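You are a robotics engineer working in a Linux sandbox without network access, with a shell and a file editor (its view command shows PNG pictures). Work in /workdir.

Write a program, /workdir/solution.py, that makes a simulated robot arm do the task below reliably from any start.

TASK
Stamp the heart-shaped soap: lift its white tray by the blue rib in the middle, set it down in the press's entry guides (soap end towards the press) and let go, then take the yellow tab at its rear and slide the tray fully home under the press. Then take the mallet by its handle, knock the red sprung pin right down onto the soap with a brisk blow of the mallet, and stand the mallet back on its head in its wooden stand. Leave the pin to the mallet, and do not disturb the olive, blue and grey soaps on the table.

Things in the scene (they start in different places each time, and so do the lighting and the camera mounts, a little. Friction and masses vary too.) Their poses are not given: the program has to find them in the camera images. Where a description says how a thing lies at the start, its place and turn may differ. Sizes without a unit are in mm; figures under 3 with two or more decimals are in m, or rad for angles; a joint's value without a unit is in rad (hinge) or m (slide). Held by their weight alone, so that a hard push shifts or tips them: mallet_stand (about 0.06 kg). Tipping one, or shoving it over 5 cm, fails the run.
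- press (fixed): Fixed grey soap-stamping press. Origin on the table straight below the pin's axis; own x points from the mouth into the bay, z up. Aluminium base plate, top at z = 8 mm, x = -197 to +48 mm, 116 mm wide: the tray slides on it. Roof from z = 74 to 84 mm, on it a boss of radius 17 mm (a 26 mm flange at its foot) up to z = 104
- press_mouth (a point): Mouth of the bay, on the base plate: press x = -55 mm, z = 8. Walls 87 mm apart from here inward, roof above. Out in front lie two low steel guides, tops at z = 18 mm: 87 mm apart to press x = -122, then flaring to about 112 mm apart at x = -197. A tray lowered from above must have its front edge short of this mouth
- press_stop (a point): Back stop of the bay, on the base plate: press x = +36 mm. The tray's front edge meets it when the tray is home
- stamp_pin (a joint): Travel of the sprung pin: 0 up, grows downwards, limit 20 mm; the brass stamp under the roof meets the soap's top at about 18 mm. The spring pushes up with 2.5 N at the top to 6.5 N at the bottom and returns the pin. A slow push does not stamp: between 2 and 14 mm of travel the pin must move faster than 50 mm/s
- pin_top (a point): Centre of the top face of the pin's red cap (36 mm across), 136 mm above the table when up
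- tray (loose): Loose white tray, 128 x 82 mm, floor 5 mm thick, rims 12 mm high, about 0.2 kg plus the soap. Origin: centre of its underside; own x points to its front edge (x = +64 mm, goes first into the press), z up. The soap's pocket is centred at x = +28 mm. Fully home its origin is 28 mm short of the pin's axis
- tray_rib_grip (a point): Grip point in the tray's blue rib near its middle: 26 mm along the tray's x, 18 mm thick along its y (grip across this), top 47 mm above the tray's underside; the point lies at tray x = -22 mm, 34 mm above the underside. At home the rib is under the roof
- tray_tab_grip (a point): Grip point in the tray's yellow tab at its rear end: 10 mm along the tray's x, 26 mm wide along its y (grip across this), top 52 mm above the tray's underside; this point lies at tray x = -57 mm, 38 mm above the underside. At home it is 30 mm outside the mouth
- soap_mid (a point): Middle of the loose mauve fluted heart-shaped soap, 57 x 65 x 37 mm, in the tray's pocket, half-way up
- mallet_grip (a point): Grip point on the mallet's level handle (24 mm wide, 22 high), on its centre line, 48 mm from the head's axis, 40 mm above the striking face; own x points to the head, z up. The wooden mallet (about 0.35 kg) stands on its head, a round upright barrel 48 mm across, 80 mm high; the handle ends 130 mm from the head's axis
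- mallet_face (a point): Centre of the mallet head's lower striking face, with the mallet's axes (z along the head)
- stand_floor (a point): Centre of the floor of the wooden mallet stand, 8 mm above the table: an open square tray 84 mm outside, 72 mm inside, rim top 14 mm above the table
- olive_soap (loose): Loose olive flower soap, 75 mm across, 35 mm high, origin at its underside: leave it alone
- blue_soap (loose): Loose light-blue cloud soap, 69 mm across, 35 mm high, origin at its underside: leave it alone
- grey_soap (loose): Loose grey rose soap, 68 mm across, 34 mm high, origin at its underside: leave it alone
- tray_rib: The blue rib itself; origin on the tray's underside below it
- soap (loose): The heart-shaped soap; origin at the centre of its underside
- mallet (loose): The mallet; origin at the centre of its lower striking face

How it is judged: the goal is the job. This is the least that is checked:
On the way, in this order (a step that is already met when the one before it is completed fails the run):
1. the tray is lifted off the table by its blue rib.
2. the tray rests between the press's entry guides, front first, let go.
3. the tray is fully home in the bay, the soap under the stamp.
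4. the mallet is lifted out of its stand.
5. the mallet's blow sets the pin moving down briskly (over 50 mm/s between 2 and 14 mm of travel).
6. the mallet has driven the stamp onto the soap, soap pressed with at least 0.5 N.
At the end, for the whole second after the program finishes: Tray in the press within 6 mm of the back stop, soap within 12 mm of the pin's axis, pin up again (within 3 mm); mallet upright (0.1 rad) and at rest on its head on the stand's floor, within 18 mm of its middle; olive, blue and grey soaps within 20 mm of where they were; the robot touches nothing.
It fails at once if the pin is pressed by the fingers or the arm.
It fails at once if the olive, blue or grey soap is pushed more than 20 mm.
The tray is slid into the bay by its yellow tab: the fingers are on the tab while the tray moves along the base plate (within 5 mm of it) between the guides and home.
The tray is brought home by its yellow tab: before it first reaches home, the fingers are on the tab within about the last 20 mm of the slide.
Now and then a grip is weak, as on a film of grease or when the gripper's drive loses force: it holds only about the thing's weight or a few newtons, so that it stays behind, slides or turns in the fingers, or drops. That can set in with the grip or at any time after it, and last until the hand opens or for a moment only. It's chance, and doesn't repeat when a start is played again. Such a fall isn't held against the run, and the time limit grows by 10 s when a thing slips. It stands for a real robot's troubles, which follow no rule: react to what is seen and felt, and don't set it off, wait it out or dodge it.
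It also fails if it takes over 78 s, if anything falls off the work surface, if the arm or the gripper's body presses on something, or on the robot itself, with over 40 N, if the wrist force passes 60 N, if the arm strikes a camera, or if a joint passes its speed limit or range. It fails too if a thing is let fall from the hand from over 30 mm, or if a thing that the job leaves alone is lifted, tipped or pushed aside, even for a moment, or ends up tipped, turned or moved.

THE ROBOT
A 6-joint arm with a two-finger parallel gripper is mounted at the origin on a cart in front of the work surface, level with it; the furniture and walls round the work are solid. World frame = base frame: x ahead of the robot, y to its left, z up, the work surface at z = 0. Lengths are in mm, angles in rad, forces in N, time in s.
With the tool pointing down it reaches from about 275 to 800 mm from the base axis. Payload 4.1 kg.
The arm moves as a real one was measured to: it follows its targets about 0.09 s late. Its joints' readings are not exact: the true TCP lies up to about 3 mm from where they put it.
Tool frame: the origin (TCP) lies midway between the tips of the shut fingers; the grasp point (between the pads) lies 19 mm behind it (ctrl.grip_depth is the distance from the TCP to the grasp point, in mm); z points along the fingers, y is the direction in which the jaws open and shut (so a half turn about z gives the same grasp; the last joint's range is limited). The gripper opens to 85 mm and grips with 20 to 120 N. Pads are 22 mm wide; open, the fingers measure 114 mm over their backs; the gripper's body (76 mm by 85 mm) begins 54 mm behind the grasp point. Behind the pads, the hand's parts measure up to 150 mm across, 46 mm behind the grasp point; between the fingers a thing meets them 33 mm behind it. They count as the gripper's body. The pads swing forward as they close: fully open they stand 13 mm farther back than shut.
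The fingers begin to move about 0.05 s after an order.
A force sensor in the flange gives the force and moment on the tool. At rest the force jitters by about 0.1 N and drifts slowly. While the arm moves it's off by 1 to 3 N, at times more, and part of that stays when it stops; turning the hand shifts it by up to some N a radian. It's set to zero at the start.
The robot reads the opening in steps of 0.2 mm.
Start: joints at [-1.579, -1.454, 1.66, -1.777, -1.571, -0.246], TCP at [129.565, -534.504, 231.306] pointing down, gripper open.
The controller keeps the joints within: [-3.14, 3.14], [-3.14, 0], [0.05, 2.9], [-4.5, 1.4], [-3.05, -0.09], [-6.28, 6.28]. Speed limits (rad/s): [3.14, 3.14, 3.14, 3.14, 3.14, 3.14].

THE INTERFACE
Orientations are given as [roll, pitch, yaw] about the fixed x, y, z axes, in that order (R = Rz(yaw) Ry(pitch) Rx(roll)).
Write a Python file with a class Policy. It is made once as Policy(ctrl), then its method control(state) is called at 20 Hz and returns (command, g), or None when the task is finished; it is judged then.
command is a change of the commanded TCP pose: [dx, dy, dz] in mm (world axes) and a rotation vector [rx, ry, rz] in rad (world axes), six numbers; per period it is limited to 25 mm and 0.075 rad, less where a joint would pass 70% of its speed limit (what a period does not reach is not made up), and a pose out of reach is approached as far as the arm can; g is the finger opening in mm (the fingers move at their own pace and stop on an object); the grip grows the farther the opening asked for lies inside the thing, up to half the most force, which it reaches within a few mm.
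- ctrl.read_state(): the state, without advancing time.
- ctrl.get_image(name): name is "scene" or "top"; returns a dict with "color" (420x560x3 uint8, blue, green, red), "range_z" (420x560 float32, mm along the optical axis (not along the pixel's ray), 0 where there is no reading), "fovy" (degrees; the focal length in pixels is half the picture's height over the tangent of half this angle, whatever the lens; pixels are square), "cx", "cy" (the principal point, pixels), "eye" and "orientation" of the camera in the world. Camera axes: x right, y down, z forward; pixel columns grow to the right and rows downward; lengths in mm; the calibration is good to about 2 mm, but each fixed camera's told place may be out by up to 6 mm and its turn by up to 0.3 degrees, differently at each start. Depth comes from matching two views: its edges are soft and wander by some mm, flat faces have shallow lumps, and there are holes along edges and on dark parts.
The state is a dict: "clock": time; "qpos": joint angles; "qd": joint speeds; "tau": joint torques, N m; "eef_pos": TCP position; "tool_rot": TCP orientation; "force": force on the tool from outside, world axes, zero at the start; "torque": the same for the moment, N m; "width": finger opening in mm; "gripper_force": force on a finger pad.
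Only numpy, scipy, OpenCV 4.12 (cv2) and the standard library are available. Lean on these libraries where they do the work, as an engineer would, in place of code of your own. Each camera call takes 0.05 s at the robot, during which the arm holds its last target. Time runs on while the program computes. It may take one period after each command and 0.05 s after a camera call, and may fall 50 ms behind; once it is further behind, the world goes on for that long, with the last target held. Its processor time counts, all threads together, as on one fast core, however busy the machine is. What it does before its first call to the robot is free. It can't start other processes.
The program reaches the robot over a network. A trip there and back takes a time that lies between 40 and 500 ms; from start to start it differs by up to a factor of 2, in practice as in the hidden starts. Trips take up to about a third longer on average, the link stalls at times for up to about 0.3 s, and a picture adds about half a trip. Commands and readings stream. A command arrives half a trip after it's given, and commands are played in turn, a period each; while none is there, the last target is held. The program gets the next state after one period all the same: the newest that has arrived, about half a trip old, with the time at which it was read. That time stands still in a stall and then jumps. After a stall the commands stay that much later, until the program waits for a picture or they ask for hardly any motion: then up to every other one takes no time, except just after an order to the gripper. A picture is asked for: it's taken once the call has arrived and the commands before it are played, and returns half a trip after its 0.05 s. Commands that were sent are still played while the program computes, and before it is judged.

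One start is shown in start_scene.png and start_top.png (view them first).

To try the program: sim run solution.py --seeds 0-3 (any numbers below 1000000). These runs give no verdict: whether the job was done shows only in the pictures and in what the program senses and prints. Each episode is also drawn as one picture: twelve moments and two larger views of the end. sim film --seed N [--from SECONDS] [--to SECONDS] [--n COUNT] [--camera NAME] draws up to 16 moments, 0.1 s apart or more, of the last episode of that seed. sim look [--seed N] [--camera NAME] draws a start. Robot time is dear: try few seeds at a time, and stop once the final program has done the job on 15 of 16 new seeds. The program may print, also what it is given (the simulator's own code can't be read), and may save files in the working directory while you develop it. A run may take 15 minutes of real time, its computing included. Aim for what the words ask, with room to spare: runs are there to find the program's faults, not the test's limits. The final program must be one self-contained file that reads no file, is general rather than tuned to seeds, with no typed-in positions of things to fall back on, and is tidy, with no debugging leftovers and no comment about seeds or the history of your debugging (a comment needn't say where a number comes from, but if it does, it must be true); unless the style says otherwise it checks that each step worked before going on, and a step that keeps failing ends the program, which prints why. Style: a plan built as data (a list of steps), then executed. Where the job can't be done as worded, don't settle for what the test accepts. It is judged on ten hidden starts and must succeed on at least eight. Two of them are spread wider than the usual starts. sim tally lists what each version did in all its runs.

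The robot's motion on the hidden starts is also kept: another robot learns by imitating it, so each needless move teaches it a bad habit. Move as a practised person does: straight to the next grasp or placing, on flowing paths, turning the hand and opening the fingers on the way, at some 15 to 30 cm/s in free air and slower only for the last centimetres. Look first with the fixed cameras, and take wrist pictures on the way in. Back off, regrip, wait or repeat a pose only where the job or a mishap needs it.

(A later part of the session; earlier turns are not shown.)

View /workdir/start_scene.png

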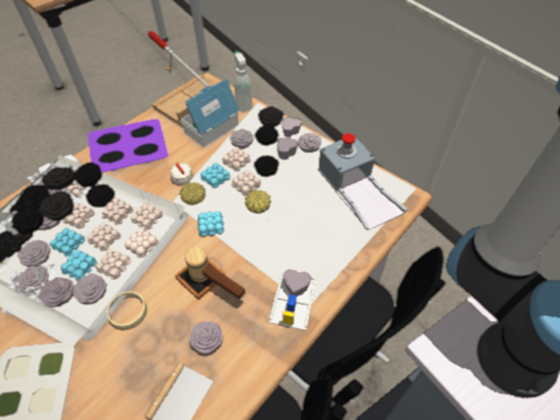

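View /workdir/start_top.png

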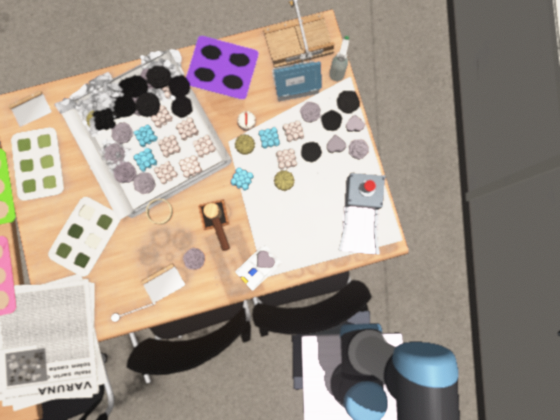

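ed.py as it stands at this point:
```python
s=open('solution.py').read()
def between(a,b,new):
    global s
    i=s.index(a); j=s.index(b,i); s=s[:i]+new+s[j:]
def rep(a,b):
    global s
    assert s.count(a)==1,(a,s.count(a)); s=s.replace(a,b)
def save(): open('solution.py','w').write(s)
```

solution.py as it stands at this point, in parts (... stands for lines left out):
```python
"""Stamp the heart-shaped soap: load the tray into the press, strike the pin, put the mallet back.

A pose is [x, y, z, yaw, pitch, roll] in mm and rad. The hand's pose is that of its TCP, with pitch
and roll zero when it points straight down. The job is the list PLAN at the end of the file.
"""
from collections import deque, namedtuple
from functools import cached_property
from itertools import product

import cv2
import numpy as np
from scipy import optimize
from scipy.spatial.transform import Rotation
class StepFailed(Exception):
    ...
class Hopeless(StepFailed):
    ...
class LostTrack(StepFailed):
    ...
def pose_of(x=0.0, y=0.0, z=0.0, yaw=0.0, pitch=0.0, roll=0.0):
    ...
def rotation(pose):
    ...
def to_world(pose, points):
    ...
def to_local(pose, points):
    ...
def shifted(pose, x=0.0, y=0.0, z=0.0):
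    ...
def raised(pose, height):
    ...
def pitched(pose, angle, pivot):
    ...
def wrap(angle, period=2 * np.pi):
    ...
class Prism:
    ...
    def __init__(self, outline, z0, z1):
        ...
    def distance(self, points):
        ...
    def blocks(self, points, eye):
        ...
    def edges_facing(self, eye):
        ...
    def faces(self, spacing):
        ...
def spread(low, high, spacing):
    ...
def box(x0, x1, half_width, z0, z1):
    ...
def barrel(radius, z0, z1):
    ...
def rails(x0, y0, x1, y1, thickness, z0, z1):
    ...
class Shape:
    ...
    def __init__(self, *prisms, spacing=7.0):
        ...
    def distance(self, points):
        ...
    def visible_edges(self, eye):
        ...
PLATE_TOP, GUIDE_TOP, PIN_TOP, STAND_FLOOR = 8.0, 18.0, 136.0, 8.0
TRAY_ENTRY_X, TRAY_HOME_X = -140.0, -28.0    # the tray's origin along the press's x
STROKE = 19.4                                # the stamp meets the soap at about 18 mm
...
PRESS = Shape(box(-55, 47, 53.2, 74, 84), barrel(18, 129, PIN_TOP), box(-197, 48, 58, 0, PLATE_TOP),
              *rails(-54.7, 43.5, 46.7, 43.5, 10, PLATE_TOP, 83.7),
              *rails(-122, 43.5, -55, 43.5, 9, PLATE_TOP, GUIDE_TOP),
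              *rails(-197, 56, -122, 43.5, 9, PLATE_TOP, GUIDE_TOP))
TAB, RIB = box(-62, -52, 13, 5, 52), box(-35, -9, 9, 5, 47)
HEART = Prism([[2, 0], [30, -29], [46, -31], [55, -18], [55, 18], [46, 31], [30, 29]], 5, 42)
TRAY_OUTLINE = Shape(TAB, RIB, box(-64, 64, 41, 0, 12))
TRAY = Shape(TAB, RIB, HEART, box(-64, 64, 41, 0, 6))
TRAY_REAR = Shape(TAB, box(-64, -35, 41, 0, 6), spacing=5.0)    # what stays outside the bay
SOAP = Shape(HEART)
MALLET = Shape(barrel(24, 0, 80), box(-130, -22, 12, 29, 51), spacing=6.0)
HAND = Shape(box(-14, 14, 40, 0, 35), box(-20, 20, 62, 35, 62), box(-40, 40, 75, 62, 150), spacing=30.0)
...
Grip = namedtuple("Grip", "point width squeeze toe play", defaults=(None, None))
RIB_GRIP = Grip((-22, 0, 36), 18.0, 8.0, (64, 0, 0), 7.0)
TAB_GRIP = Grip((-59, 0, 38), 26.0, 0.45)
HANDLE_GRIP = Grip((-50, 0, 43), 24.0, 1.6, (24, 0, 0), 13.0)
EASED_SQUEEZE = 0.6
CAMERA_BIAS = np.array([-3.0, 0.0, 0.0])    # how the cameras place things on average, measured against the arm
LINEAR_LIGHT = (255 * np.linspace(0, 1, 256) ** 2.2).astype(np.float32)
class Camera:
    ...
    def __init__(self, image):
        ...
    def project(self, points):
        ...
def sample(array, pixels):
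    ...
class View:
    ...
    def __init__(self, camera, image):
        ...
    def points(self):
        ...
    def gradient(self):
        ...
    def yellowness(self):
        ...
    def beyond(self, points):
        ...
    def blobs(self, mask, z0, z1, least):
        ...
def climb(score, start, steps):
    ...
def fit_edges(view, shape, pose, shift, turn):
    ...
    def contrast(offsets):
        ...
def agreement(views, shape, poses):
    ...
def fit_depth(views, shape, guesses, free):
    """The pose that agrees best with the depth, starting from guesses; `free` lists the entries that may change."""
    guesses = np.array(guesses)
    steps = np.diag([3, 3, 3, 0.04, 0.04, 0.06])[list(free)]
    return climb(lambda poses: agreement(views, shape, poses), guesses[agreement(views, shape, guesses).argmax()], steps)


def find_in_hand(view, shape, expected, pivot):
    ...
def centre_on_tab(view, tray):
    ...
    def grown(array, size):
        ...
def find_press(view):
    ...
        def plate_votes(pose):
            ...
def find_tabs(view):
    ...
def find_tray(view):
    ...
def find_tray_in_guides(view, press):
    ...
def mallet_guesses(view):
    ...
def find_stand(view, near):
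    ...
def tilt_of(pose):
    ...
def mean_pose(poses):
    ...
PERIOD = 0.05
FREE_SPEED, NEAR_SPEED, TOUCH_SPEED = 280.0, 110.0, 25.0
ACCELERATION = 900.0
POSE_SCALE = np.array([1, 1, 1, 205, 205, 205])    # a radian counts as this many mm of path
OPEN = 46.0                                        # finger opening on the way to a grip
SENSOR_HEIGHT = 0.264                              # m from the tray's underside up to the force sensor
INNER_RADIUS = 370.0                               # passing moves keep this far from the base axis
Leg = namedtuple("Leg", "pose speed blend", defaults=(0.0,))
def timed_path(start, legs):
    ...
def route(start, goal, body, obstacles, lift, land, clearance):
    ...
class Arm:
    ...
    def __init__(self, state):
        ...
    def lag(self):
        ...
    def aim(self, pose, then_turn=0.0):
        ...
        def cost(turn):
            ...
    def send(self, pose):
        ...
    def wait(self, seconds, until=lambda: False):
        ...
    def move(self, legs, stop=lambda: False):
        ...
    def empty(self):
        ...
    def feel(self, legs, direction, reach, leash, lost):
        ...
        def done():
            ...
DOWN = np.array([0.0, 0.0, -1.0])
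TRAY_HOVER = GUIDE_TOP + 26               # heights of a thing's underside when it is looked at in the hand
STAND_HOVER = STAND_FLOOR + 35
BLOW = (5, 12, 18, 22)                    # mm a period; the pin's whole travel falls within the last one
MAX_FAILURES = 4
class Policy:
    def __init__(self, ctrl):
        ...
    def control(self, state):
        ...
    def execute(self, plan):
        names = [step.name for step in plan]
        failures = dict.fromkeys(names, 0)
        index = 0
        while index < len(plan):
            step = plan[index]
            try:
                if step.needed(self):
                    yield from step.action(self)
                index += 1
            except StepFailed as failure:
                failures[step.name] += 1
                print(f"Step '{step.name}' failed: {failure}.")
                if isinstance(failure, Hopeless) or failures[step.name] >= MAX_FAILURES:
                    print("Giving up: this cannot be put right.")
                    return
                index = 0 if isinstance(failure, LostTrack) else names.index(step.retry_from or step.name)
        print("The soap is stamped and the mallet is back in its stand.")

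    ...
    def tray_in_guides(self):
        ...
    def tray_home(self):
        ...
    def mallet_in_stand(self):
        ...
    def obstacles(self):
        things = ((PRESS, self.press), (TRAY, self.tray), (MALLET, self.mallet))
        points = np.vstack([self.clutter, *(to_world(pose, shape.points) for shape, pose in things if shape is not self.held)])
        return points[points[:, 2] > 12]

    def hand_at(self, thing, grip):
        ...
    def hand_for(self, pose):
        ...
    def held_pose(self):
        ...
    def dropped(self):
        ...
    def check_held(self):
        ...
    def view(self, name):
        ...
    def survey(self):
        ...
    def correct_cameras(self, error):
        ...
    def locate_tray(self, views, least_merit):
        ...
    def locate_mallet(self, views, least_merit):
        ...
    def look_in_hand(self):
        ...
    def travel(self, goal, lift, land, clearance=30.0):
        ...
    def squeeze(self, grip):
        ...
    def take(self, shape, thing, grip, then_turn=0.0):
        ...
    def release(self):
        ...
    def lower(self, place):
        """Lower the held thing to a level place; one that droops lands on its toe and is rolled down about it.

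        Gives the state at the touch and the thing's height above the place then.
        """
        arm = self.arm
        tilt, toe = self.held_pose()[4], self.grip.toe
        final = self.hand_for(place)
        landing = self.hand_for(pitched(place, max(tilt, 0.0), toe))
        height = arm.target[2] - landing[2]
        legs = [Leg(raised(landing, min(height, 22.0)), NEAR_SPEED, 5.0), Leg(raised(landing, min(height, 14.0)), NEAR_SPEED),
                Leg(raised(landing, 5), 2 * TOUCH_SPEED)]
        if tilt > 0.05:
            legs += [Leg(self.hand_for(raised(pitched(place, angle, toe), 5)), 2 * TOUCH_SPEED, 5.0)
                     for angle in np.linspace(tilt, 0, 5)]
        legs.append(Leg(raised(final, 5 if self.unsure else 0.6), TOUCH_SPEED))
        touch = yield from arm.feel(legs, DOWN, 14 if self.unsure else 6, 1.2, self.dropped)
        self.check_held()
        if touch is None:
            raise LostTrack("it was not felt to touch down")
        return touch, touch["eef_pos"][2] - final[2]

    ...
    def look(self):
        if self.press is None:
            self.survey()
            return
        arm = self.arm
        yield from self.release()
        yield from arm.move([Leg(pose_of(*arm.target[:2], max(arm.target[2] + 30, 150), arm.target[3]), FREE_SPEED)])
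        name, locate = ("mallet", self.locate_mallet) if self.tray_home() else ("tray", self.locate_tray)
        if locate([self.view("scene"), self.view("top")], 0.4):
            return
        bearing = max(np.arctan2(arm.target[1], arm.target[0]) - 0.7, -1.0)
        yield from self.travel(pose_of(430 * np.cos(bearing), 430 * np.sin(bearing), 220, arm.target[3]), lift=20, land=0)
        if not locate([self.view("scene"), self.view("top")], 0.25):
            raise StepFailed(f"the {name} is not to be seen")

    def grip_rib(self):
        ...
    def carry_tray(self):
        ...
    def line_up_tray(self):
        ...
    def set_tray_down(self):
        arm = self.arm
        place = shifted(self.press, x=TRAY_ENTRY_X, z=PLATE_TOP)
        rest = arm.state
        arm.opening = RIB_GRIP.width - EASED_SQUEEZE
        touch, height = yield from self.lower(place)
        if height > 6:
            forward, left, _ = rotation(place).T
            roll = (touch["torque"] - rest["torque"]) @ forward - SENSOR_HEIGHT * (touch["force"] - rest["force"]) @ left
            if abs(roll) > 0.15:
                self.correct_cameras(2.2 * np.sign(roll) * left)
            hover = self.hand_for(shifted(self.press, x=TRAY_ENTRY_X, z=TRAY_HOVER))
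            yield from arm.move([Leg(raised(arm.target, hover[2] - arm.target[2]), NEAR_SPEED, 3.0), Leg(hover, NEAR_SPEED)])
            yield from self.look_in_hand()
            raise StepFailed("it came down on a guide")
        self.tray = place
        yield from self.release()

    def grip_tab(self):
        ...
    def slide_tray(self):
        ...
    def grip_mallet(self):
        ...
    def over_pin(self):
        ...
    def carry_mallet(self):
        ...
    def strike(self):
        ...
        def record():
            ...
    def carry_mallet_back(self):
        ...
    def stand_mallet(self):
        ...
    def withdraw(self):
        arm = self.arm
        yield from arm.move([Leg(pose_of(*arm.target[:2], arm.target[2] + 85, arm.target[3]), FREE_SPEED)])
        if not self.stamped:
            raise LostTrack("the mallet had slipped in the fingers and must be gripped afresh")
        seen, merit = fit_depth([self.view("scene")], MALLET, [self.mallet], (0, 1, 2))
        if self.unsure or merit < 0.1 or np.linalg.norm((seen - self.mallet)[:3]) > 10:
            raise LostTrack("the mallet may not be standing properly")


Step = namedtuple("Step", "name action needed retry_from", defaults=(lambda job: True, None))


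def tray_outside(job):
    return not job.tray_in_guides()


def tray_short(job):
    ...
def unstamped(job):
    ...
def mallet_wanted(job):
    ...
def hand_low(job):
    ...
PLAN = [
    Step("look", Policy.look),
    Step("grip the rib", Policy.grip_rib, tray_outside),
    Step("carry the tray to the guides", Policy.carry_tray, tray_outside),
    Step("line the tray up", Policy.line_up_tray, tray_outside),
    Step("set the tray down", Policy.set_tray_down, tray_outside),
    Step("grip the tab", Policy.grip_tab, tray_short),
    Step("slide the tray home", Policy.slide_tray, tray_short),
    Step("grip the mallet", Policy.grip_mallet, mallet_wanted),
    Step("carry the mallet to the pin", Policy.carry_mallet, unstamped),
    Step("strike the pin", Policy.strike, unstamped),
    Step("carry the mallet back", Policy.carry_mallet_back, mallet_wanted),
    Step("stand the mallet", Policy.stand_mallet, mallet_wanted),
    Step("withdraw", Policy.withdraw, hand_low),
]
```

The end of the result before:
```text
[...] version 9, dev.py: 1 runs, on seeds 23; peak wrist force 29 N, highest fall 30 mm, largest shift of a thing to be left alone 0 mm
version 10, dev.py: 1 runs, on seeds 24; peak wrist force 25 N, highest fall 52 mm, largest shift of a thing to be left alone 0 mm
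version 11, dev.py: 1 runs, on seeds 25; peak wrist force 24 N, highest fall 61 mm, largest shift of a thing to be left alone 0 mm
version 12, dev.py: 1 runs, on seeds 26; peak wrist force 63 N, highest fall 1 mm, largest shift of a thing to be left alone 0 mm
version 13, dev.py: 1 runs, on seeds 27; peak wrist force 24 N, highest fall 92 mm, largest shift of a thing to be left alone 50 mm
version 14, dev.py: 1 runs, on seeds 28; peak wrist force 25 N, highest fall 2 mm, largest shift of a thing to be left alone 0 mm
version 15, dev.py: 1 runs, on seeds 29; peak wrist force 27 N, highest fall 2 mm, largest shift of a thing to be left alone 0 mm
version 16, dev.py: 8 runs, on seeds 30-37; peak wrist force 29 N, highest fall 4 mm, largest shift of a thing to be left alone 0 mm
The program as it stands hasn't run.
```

```bash
cd /workdir && cat > t.py <<'EOF'
from ed import *
rep('''    return climb(lambda poses: agreement(views, shape, poses), guesses[agreement(views, shape, guesses).argmax()], steps)
''','''    best = guesses[agreement(views, shape, guesses).argmax()]
    return climb(lambda poses: agreement(views, shape, poses), best, steps)
''')
rep('''        points = np.vstack([self.clutter, *(to_world(pose, shape.points) for shape, pose in things if shape is not self.held)])
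''','''        points = np.vstack([self.clutter] + [to_world(pose, shape.points) for shape, pose in things
                                             if shape is not self.held])
''')
rep('''        legs = [Leg(raised(landing, min(height, 22.0)), NEAR_SPEED, 5.0), Leg(raised(landing, min(height, 14.0)), NEAR_SPEED),
''','''        legs = [Leg(raised(landing, min(height, 22.0)), NEAR_SPEED, 5.0),
                Leg(raised(landing, min(height, 14.0)), NEAR_SPEED),
''')
rep('''        yield from self.travel(pose_of(430 * np.cos(bearing), 430 * np.sin(bearing), 220, arm.target[3]), lift=20, land=0)
''','''        aside = pose_of(430 * np.cos(bearing), 430 * np.sin(bearing), 220, arm.target[3])
        yield from self.travel(aside, lift=20, land=0)
''')
rep('''            roll = (touch["torque"] - rest["torque"]) @ forward - SENSOR_HEIGHT * (touch["force"] - rest["force"]) @ left
''','''            force, torque = (touch[key] - rest[key] for key in ("force", "torque"))
            roll = torque @ forward - SENSOR_HEIGHT * force @ left    # its sign tells which guide is in the way
''')
rep('''            yield from arm.move([Leg(raised(arm.target, hover[2] - arm.target[2]), NEAR_SPEED, 3.0), Leg(hover, NEAR_SPEED)])
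''','''            clear = raised(arm.target, hover[2] - arm.target[2])
            yield from arm.move([Leg(clear, NEAR_SPEED, 3.0), Leg(hover, NEAR_SPEED)])
''')
rep('''        names = [step.name for step in plan]
        failures = dict.fromkeys(names, 0)
''','''        """Run the steps still needed. A failed one is tried again; after losing track the plan starts over."""
        failures = Counter()
''')
rep('''                index = 0 if isinstance(failure, LostTrack) else names.index(step.retry_from or step.name)
''','''                if isinstance(failure, LostTrack):
                    index = 0
''')
rep('from collections import deque, namedtuple','from collections import Counter, deque, namedtuple')
rep('''Step = namedtuple("Step", "name action needed retry_from", defaults=(lambda job: True, None))''',
'''# ---------------------------------------------------------------- the plan

Step = namedtuple("Step", "name action needed", defaults=(lambda job: True,))''')
rep('''            raise LostTrack("the mallet may not be standing properly")


# ---''','''            raise LostTrack("the mallet may not be standing properly")


# ---''')
save()
EOF
python3 t.py; awk 'length>120{print NR": "length}' solution.py; python3 -m pyflakes solution.py 2>&1 | head; python3 -c "import solution"; sim run solution.py --seeds 100-103
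```

```text
seed 100: ran (24.1 s, 0.38 s of it while the program computed)
  peaks (forces smoothed over 0.04 s; joint_speed as a share of its limit): {'wrist_N': 27.64, 'joint_speed': 0.3}
  printed:
    The soap is stamped and the mallet is back in its stand.
seed 101: ran (23.09 s, 0.57 s of it while the program computed)
  peaks (forces smoothed over 0.04 s; joint_speed as a share of its limit): {'wrist_N': 26.2, 'joint_speed': 0.46}
  printed:
    The soap is stamped and the mallet is back in its stand.
seed 102: ran (21.58 s, 0.57 s of it while the program computed)
  peaks (forces smoothed over 0.04 s; joint_speed as a share of its limit): {'wrist_N': 25.12, 'joint_speed': 0.44}
  printed:
    The soap is stamped and the mallet is back in its stand.
seed 103: ran (25.37 s, 0.42 s of it while the program computed)
  peaks (forces smoothed over 0.04 s; joint_speed as a share of its limit): {'wrist_N': 25.31, 'joint_speed': 0.43}
  printed:
    The soap is stamped and the mallet is back in its stand.
seed 100 drawn, picture: /workdir/pics/film_66_100.png
seed 101 drawn, picture: /workdir/pics/film_66_101.png
seed 102 drawn, picture: /workdir/pics/film_66_102.png
seed 103 drawn, picture: /workdir/pics/film_66_103.png
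4 run
```

View /workdir/pics/film_66_100.png

View /workdir/pics/film_66_101.png

View /workdir/pics/film_66_102.png

View /workdir/pics/film_66_103.png

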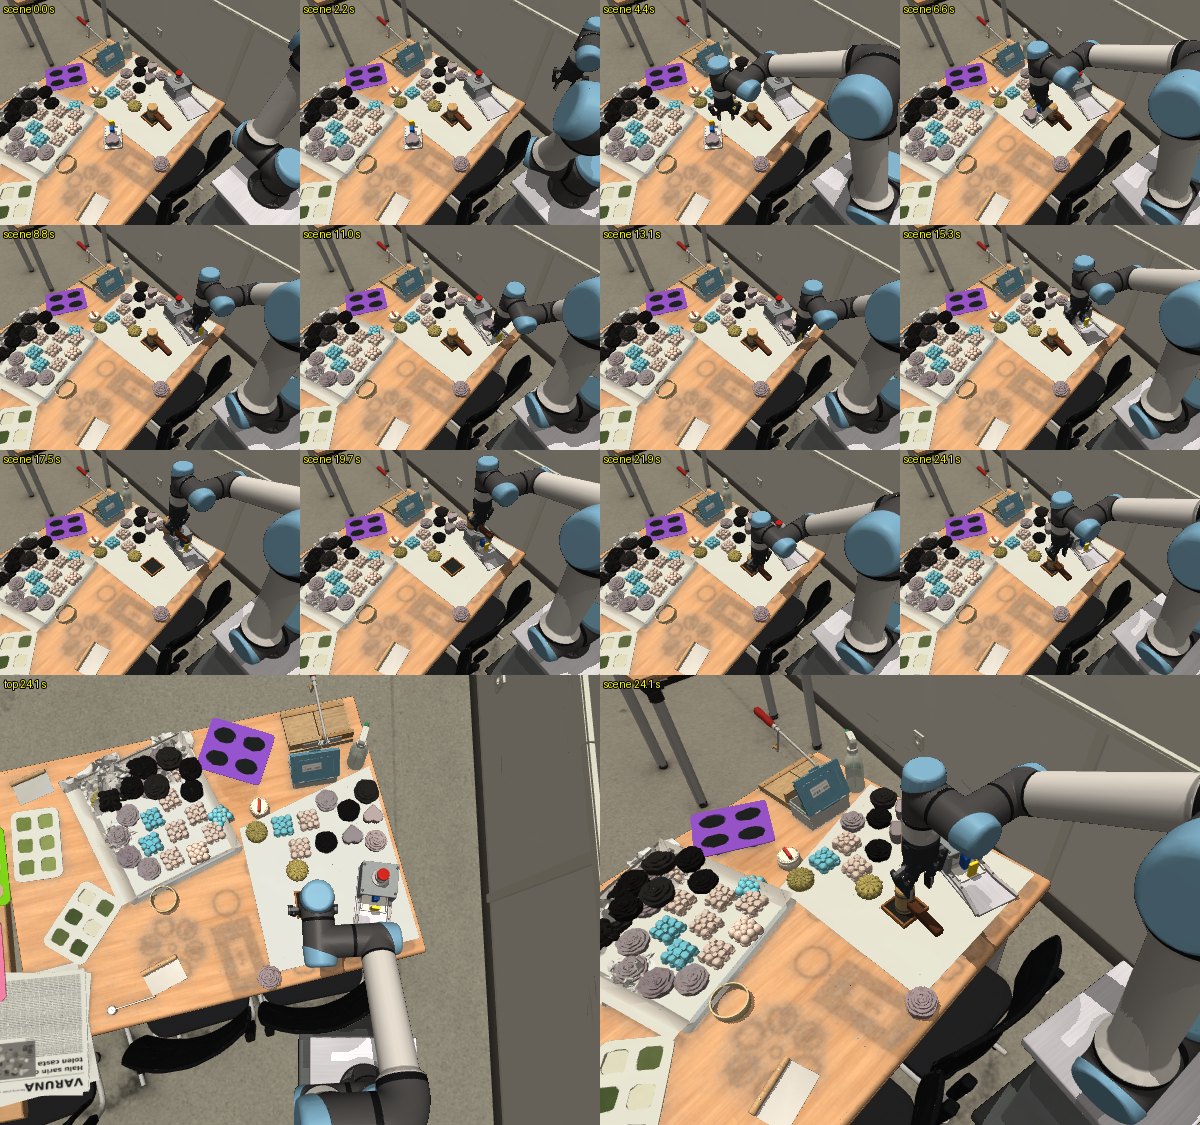

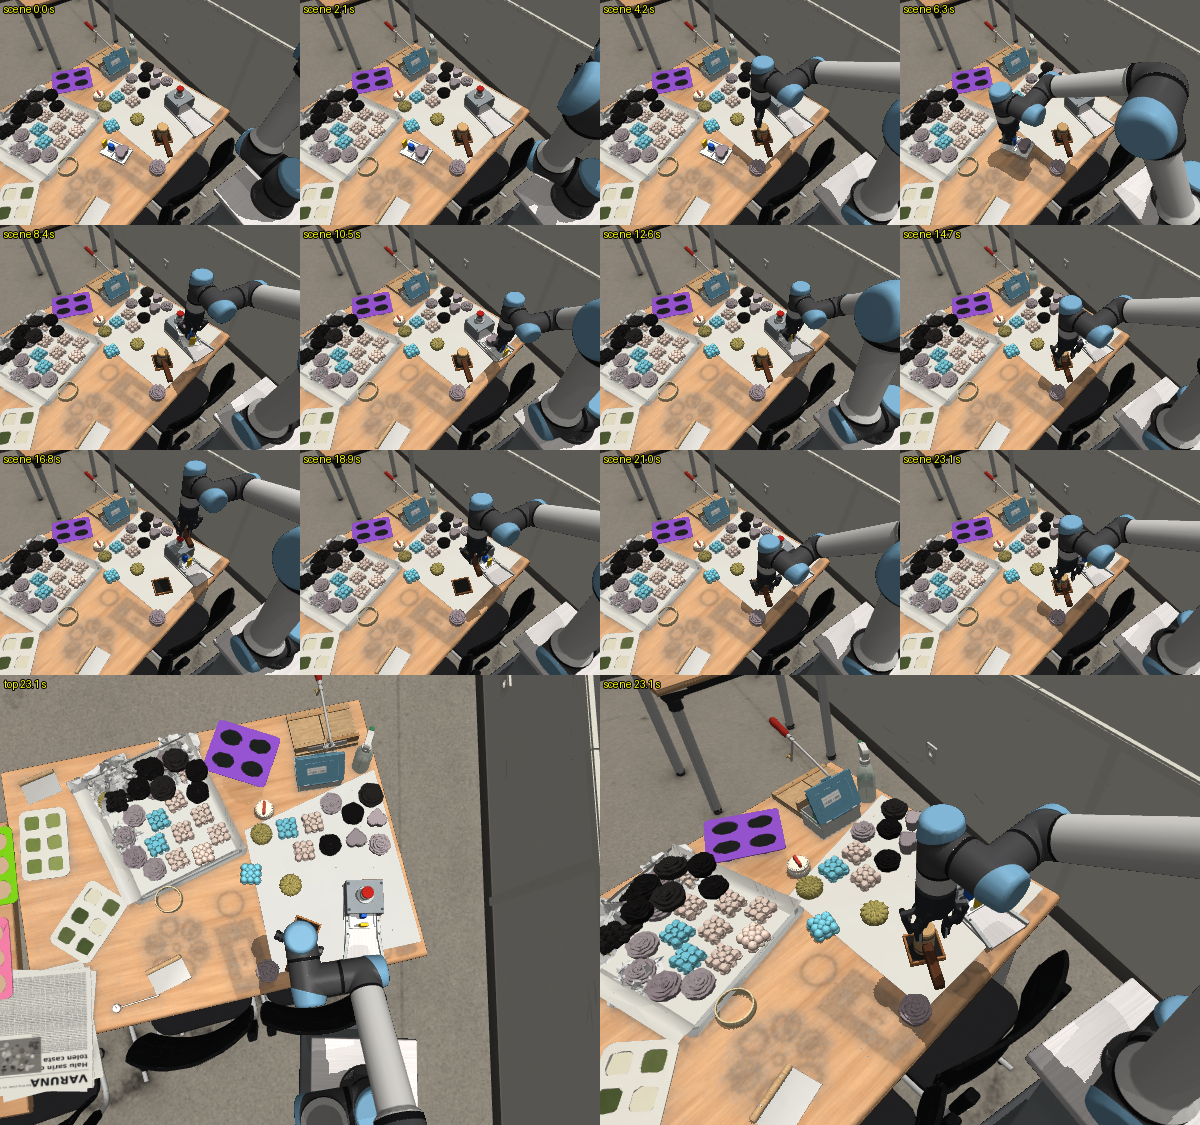

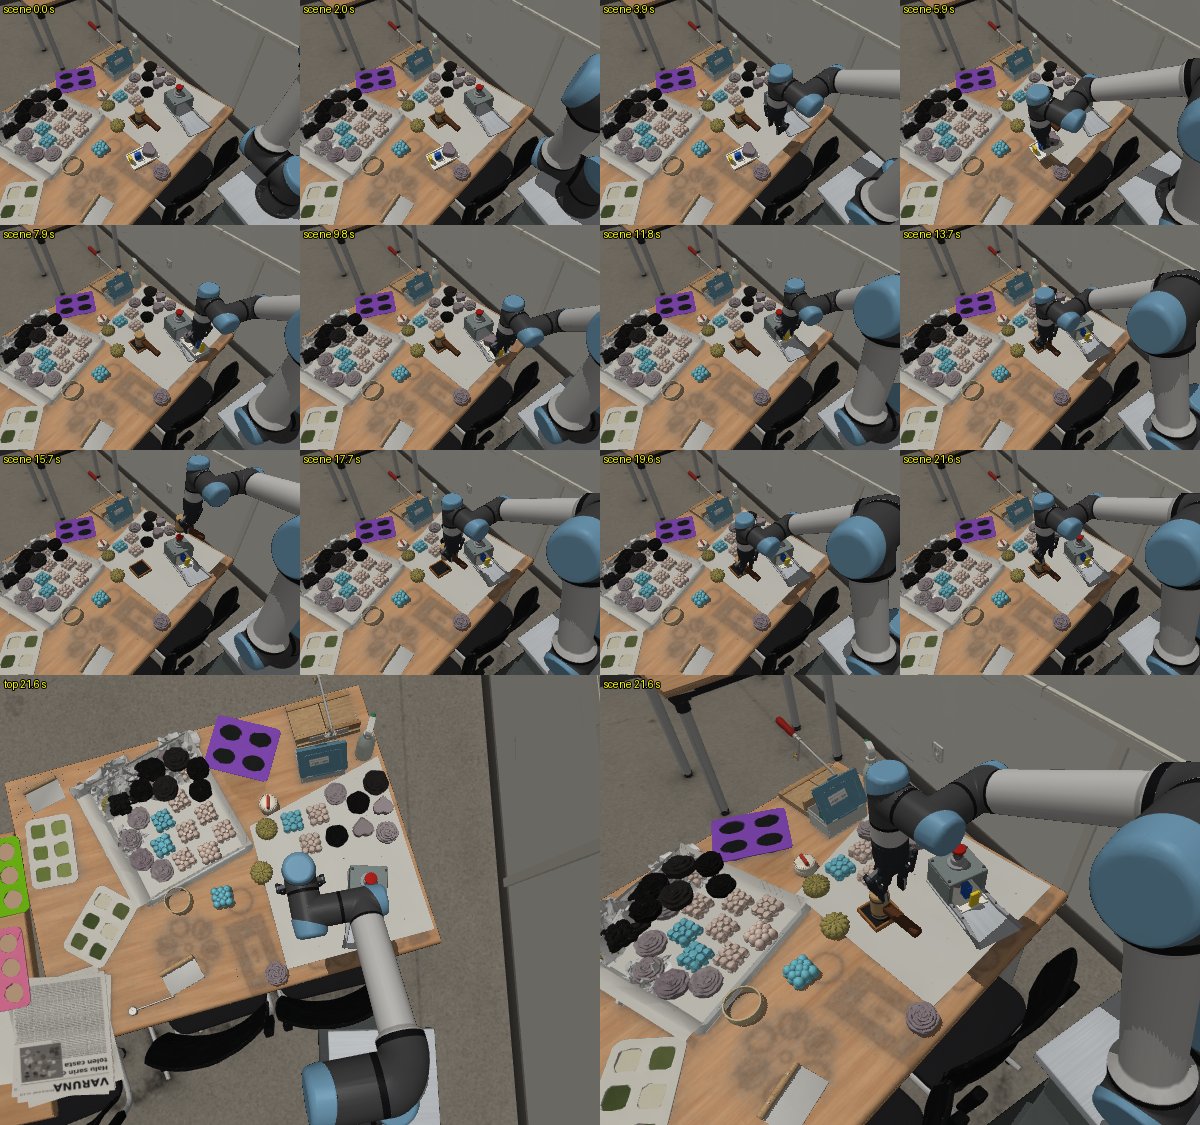

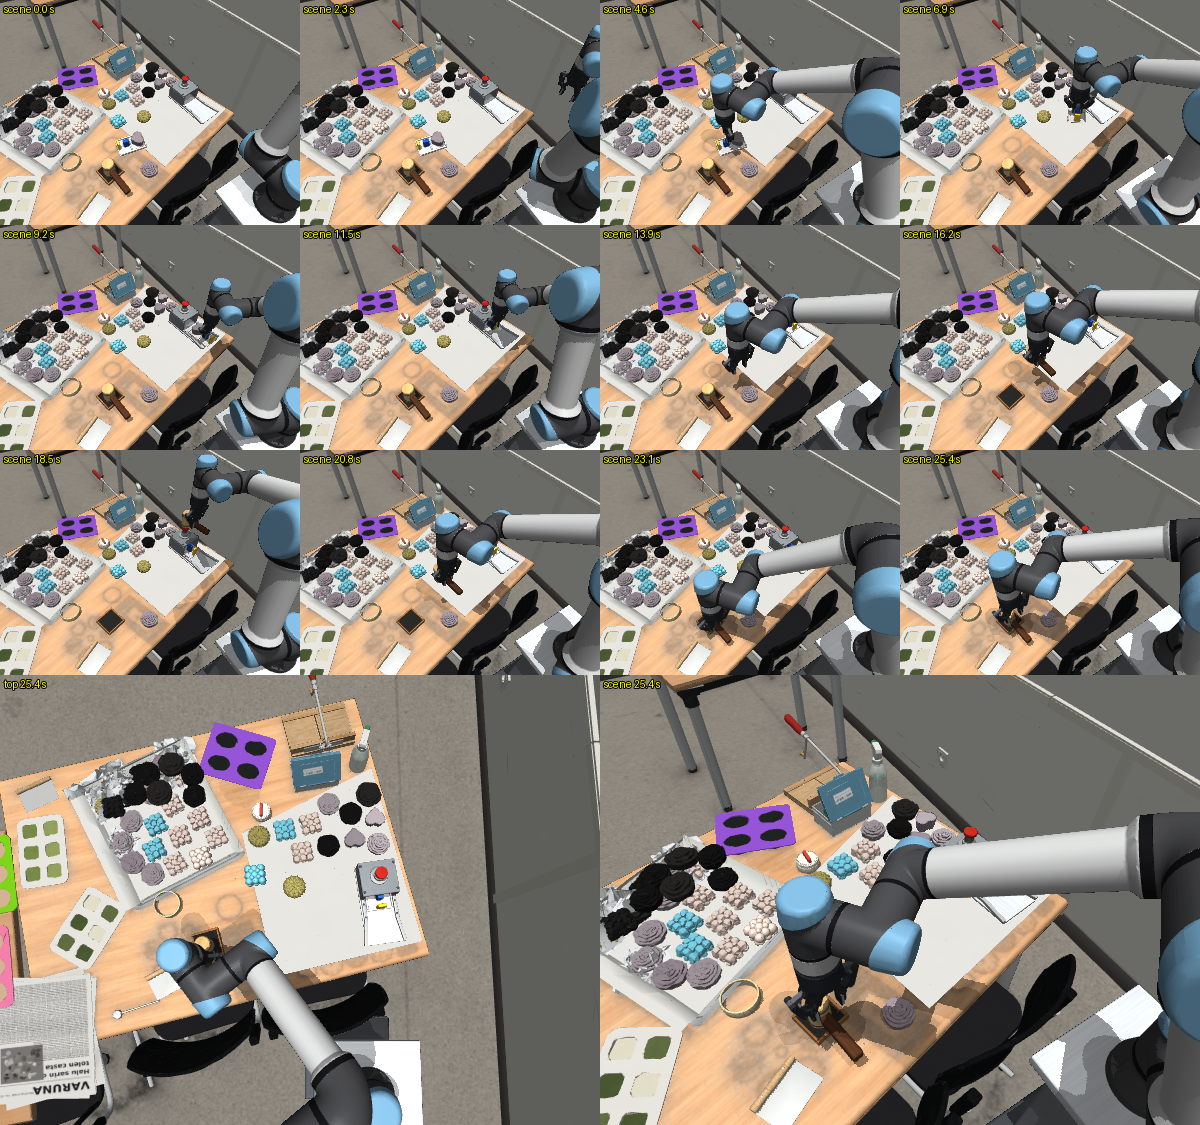

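```bash
cd /workdir && sim run solution.py --seeds 104-109
```

```text
seed 104: ran (22.74 s, 0.45 s of it while the program computed)
  peaks (forces smoothed over 0.04 s; joint_speed as a share of its limit): {'wrist_N': 21.24, 'joint_speed': 0.34}
  printed:
    The soap is stamped and the mallet is back in its stand.
seed 105: ran (23.35 s, 0.5 s of it while the program computed)
  peaks (forces smoothed over 0.04 s; joint_speed as a share of its limit): {'wrist_N': 27.71, 'joint_speed': 0.42}
  printed:
    The soap is stamped and the mallet is back in its stand.
seed 106: ran (23.72 s, 0.47 s of it while the program computed)
  peaks (forces smoothed over 0.04 s; joint_speed as a share of its limit): {'wrist_N': 23.0, 'joint_speed': 0.31}
  printed:
    The soap is stamped and the mallet is back in its stand.
seed 107: ran (23.14 s, 0.6 s of it while the program computed)
  peaks (forces smoothed over 0.04 s; joint_speed as a share of its limit): {'wrist_N': 25.63, 'joint_speed': 0.36}
  printed:
    The soap is stamped and the mallet is back in its stand.
seed 108: ran (20.3 s, 0.33 s of it while the program computed)
  peaks (forces smoothed over 0.04 s; joint_speed as a share of its limit): {'wrist_N': 20.51, 'joint_speed': 0.42}
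  printed:
    The soap is stamped and the mallet is back in its stand.
seed 109: ran (23.12 s, 0.23 s of it while the program computed)
  peaks (forces smoothed over 0.04 s; joint_speed as a share of its limit): {'wrist_N': 28.09, 'joint_speed': 0.44}
  printed:
    Step 'set the tray down' failed: it came down on a guide.
    The soap is stamped and the mallet is back in its stand.
seed 104 drawn, picture: /workdir/pics/film_72_104.png
seed 105 drawn, picture: /workdir/pics/film_72_105.png
seed 106 drawn, picture: /workdir/pics/film_72_106.png
seed 107 drawn, picture: /workdir/pics/film_72_107.png
seed 108 drawn, picture: /workdir/pics/film_72_108.png
seed 109 drawn, picture: /workdir/pics/film_72_109.png
6 run
```

```bash
cd /workdir && python3 -c "
import cv2,numpy as np
ims=[cv2.imread(f'pics/film_72_{s}.png')[675:] for s in range(104,109)]
ims=[cv2.resize(i,None,fx=.8,fy=.8,interpolation=cv2.INTER_AREA) for i in ims]+[np.zeros_like(cv2.resize(ims[0],None,fx=.8,fy=.8))]
cv2.imwrite('ends.png',np.vstack([np.hstack(ims[k:k+2]) for k in (0,2,4)]))"; sim tally | tail -3
```

View /workdir/ends.png

View /workdir/pics/film_72_109.png

```text
version 15, dev.py: 1 runs, on seeds 29; peak wrist force 27 N, highest fall 2 mm, largest shift of a thing to be left alone 0 mm
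version 16, dev.py: 8 runs, on seeds 30-37; peak wrist force 29 N, highest fall 4 mm, largest shift of a thing to be left alone 0 mm
version 17, solution.py as it stands: 10 runs, on seeds 100-109; peak wrist force 28 N, highest fall 2 mm, largest shift of a thing to be left alone 0 mm
```

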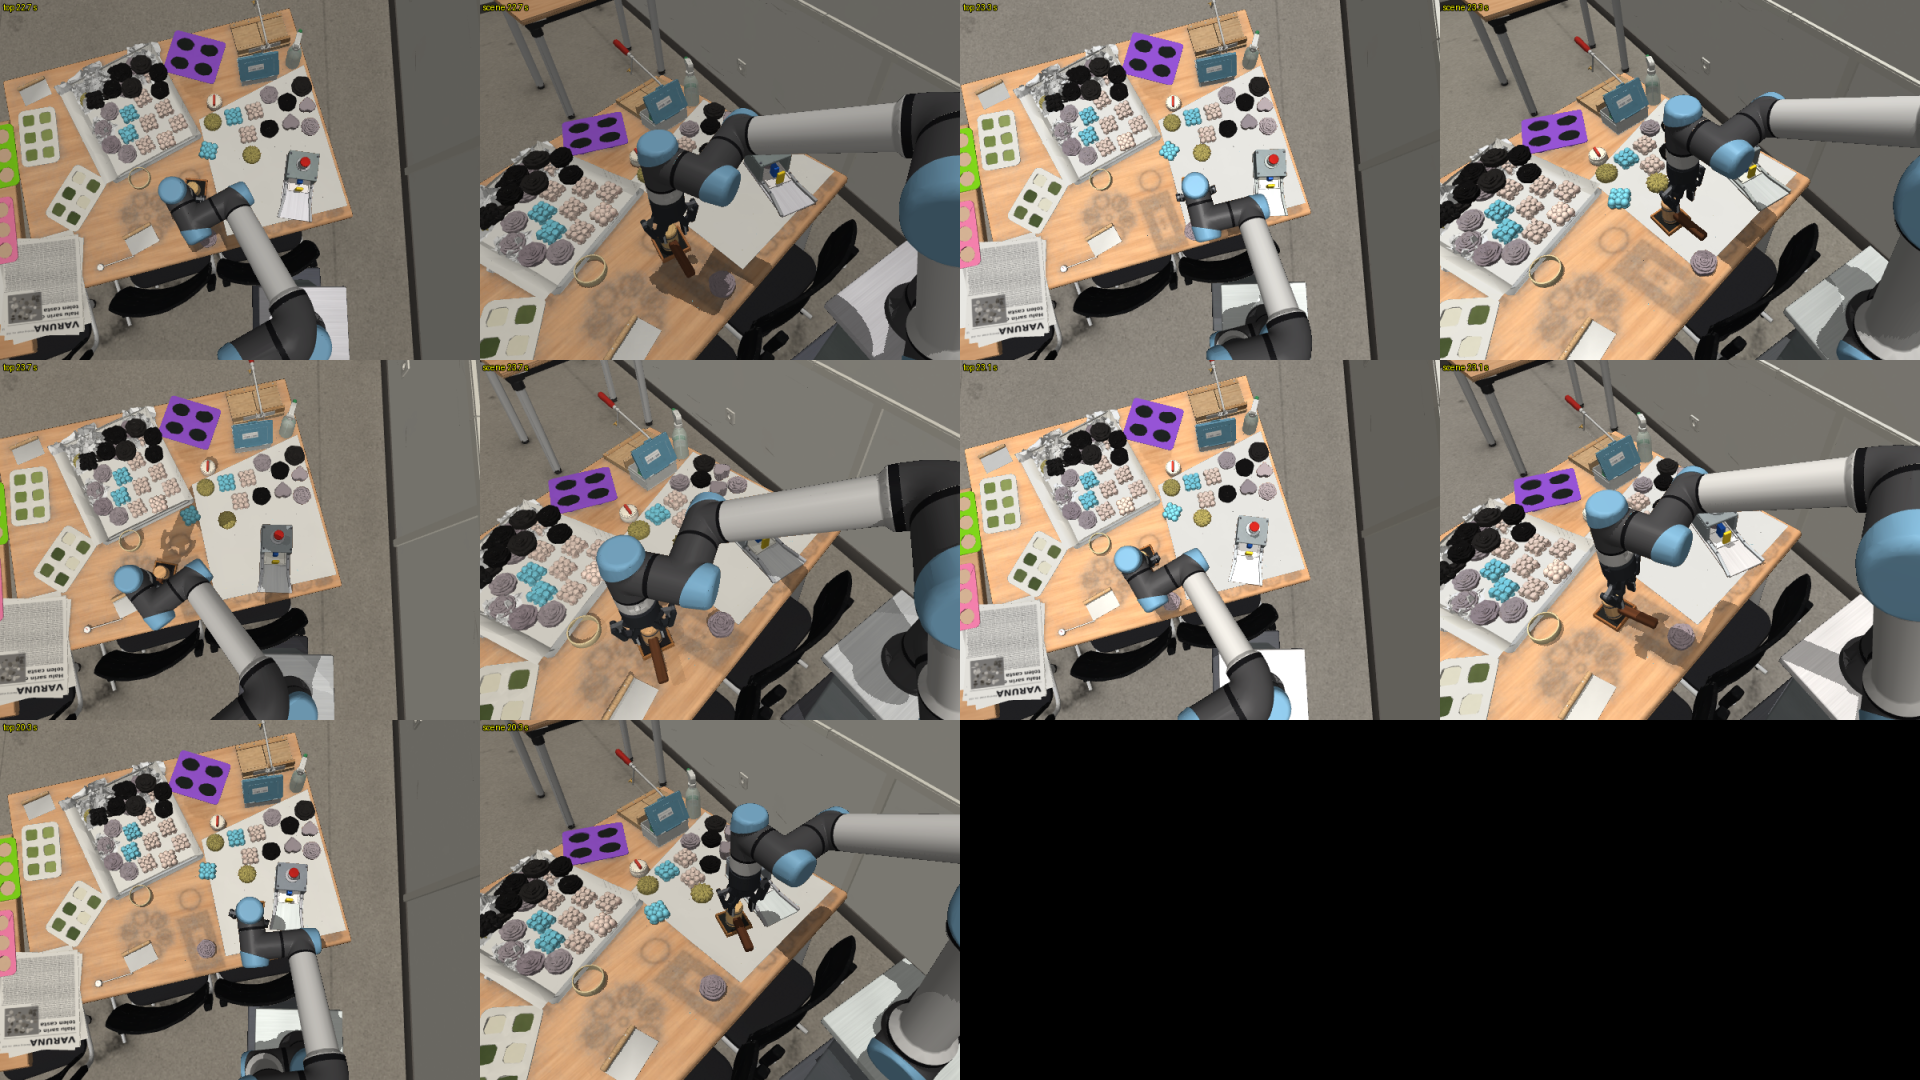

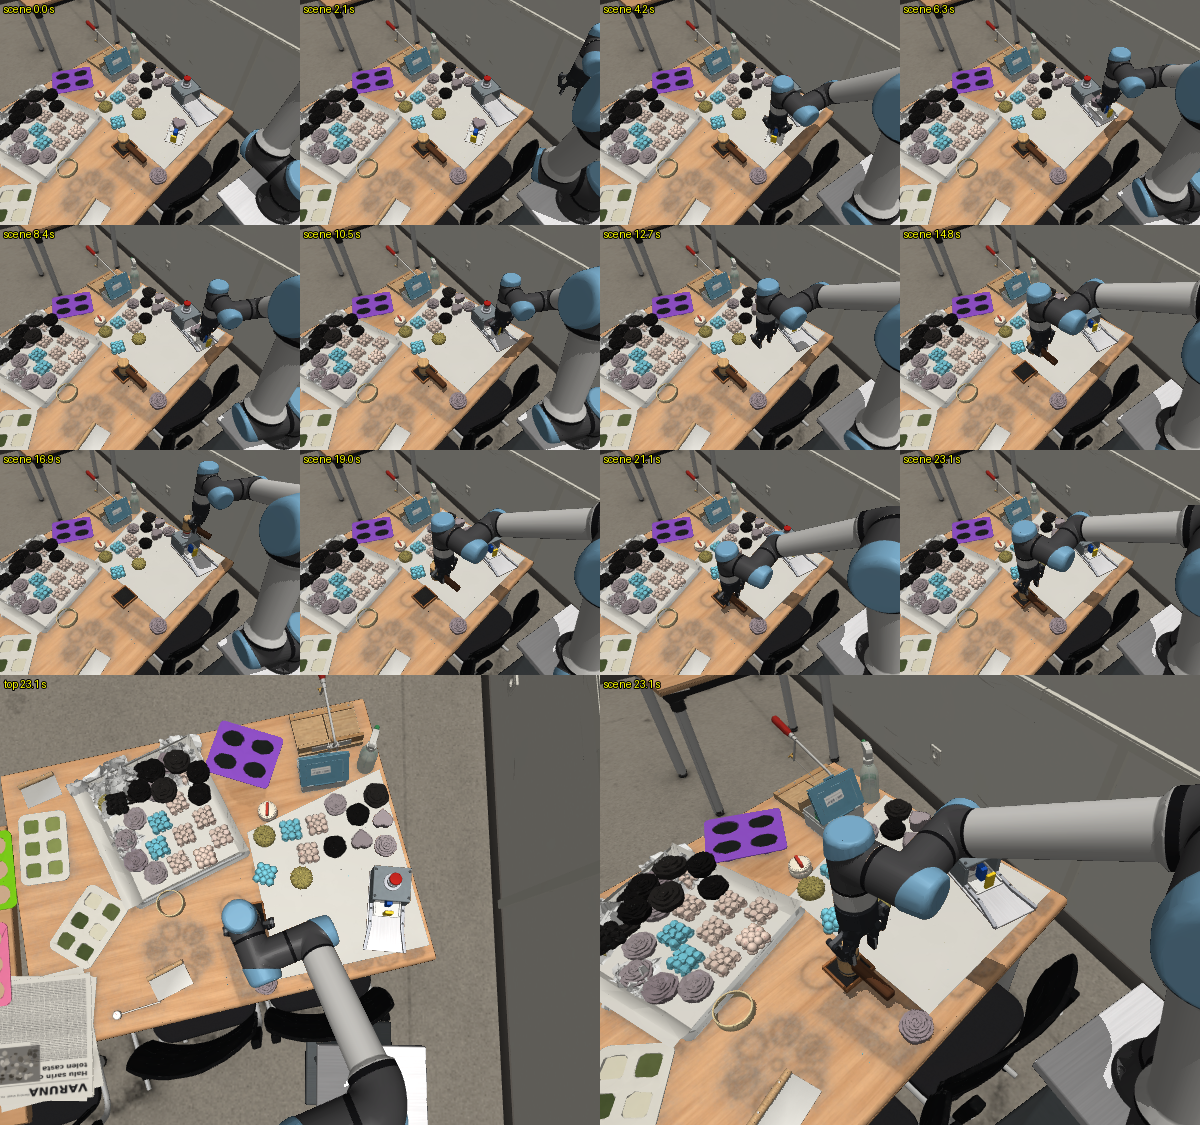

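```bash
cd /workdir && sim run solution.py --seeds 110-115; sim tally | tail -1; python3 -c "
import cv2,numpy as np,glob
ims=[cv2.imread(glob.glob(f'pics/film_*_{s}.png')[0])[675:] for s in range(110,116)]
ims=[cv2.resize(i,None,fx=.8,fy=.8,interpolation=cv2.INTER_AREA) for i in ims]
cv2.imwrite('ends.png',np.vstack([np.hstack(ims[k:k+2]) for k in (0,2,4)]))"
```

View /workdir/ends.png

```text
seed 110: ran (23.39 s, 0.47 s of it while the program computed)
  peaks (forces smoothed over 0.04 s; joint_speed as a share of its limit): {'wrist_N': 24.25, 'joint_speed': 0.46}
  printed:
    The soap is stamped and the mallet is back in its stand.
seed 111: ran (23.36 s, 0.45 s of it while the program computed)
  peaks (forces smoothed over 0.04 s; joint_speed as a share of its limit): {'wrist_N': 25.86, 'joint_speed': 0.32}
  printed:
    The soap is stamped and the mallet is back in its stand.
seed 112: ran (23.19 s, 0.4 s of it while the program computed)
  peaks (forces smoothed over 0.04 s; joint_speed as a share of its limit): {'wrist_N': 24.82, 'joint_speed': 0.47}
  printed:
    The soap is stamped and the mallet is back in its stand.
seed 113: ran (21.02 s, 0.48 s of it while the program computed)
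  peaks (forces smoothed over 0.04 s; joint_speed as a share of its limit): {'wrist_N': 21.4, 'joint_speed': 0.41}
  printed:
    The soap is stamped and the mallet is back in its stand.
seed 114: ran (23.93 s, 0.32 s of it while the program computed)
  peaks (forces smoothed over 0.04 s; joint_speed as a share of its limit): {'wrist_N': 23.41, 'joint_speed': 0.37}
  printed:
    The soap is stamped and the mallet is back in its stand.
seed 115: ran (22.07 s, 0.45 s of it while the program computed)
  peaks (forces smoothed over 0.04 s; joint_speed as a share of its limit): {'wrist_N': 20.21, 'joint_speed': 0.42}
  printed:
    The soap is stamped and the mallet is back in its stand.
seed 110 drawn, picture: /workdir/pics/film_78_110.png
seed 111 drawn, picture: /workdir/pics/film_78_111.png
seed 112 drawn, picture: /workdir/pics/film_78_112.png
seed 113 drawn, picture: /workdir/pics/film_78_113.png
seed 114 drawn, picture: /workdir/pics/film_78_114.png
seed 115 drawn, picture: /workdir/pics/film_78_115.png
6 run
version 17, solution.py as it stands: 16 runs, on seeds 100-115; peak wrist force 28 N, highest fall 2 mm, largest shift of a thing to be left alone 0 mm
```

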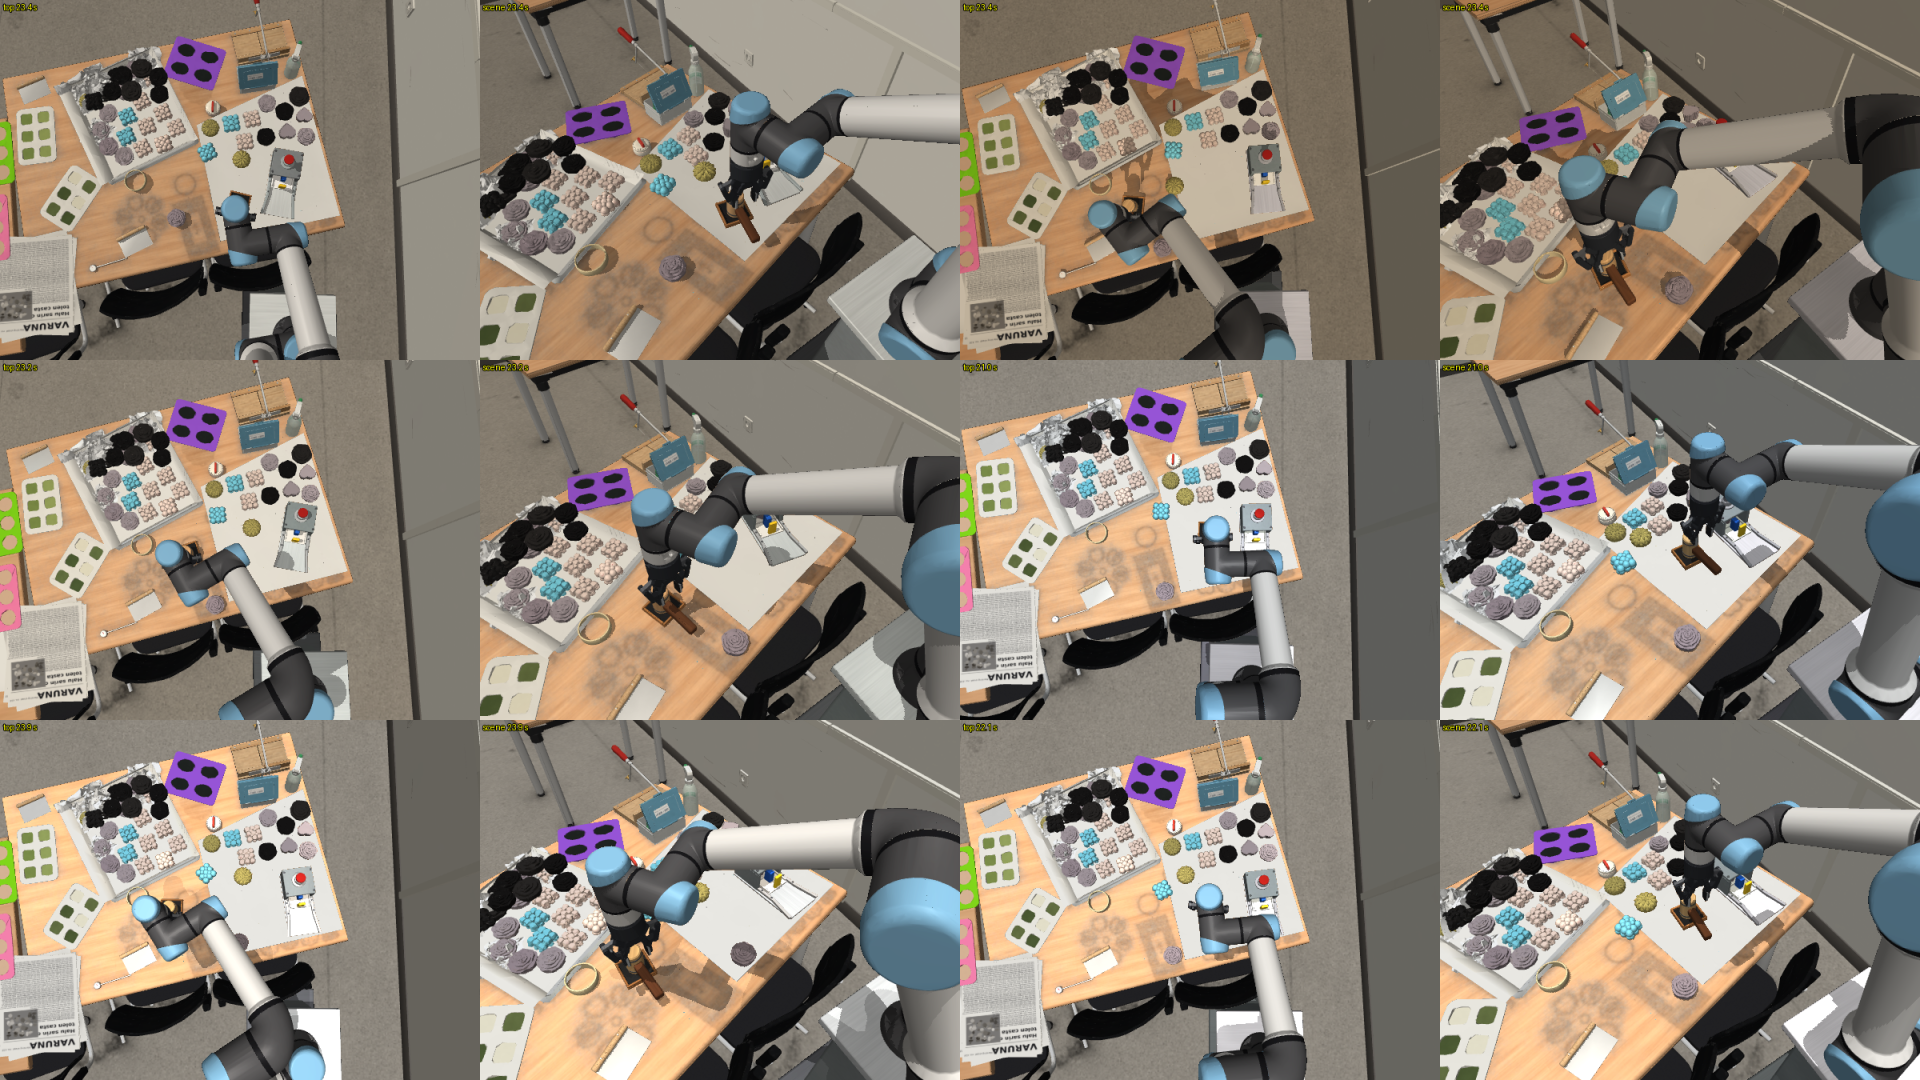

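```bash
cd /workdir && sim tally | tail -2; grep -nE "print\(|open\(|seed|debug|^import|^from" solution.py; wc -l solution.py
```

```text
version 16, dev.py: 8 runs, on seeds 30-37; peak wrist force 29 N, highest fall 4 mm, largest shift of a thing to be left alone 0 mm
version 17, solution.py as it stands: 16 runs, on seeds 100-115; peak wrist force 28 N, highest fall 2 mm, largest shift of a thing to be left alone 0 mm
6:from collections import Counter, deque, namedtuple
7:from functools import cached_property
8:from itertools import product
10:import cv2
11:import numpy as np
12:from scipy import optimize
13:from scipy.spatial.transform import Rotation
645:                print(f"Step '{step.name}' failed: {failure}.")
647:                    print("Giving up: this cannot be put right.")
651:        print("The soap is stamped and the mallet is back in its stand.")
758:            print("The soap seems to have shifted in its pocket; the stamp may land off centre.")
1061 solution.py
```

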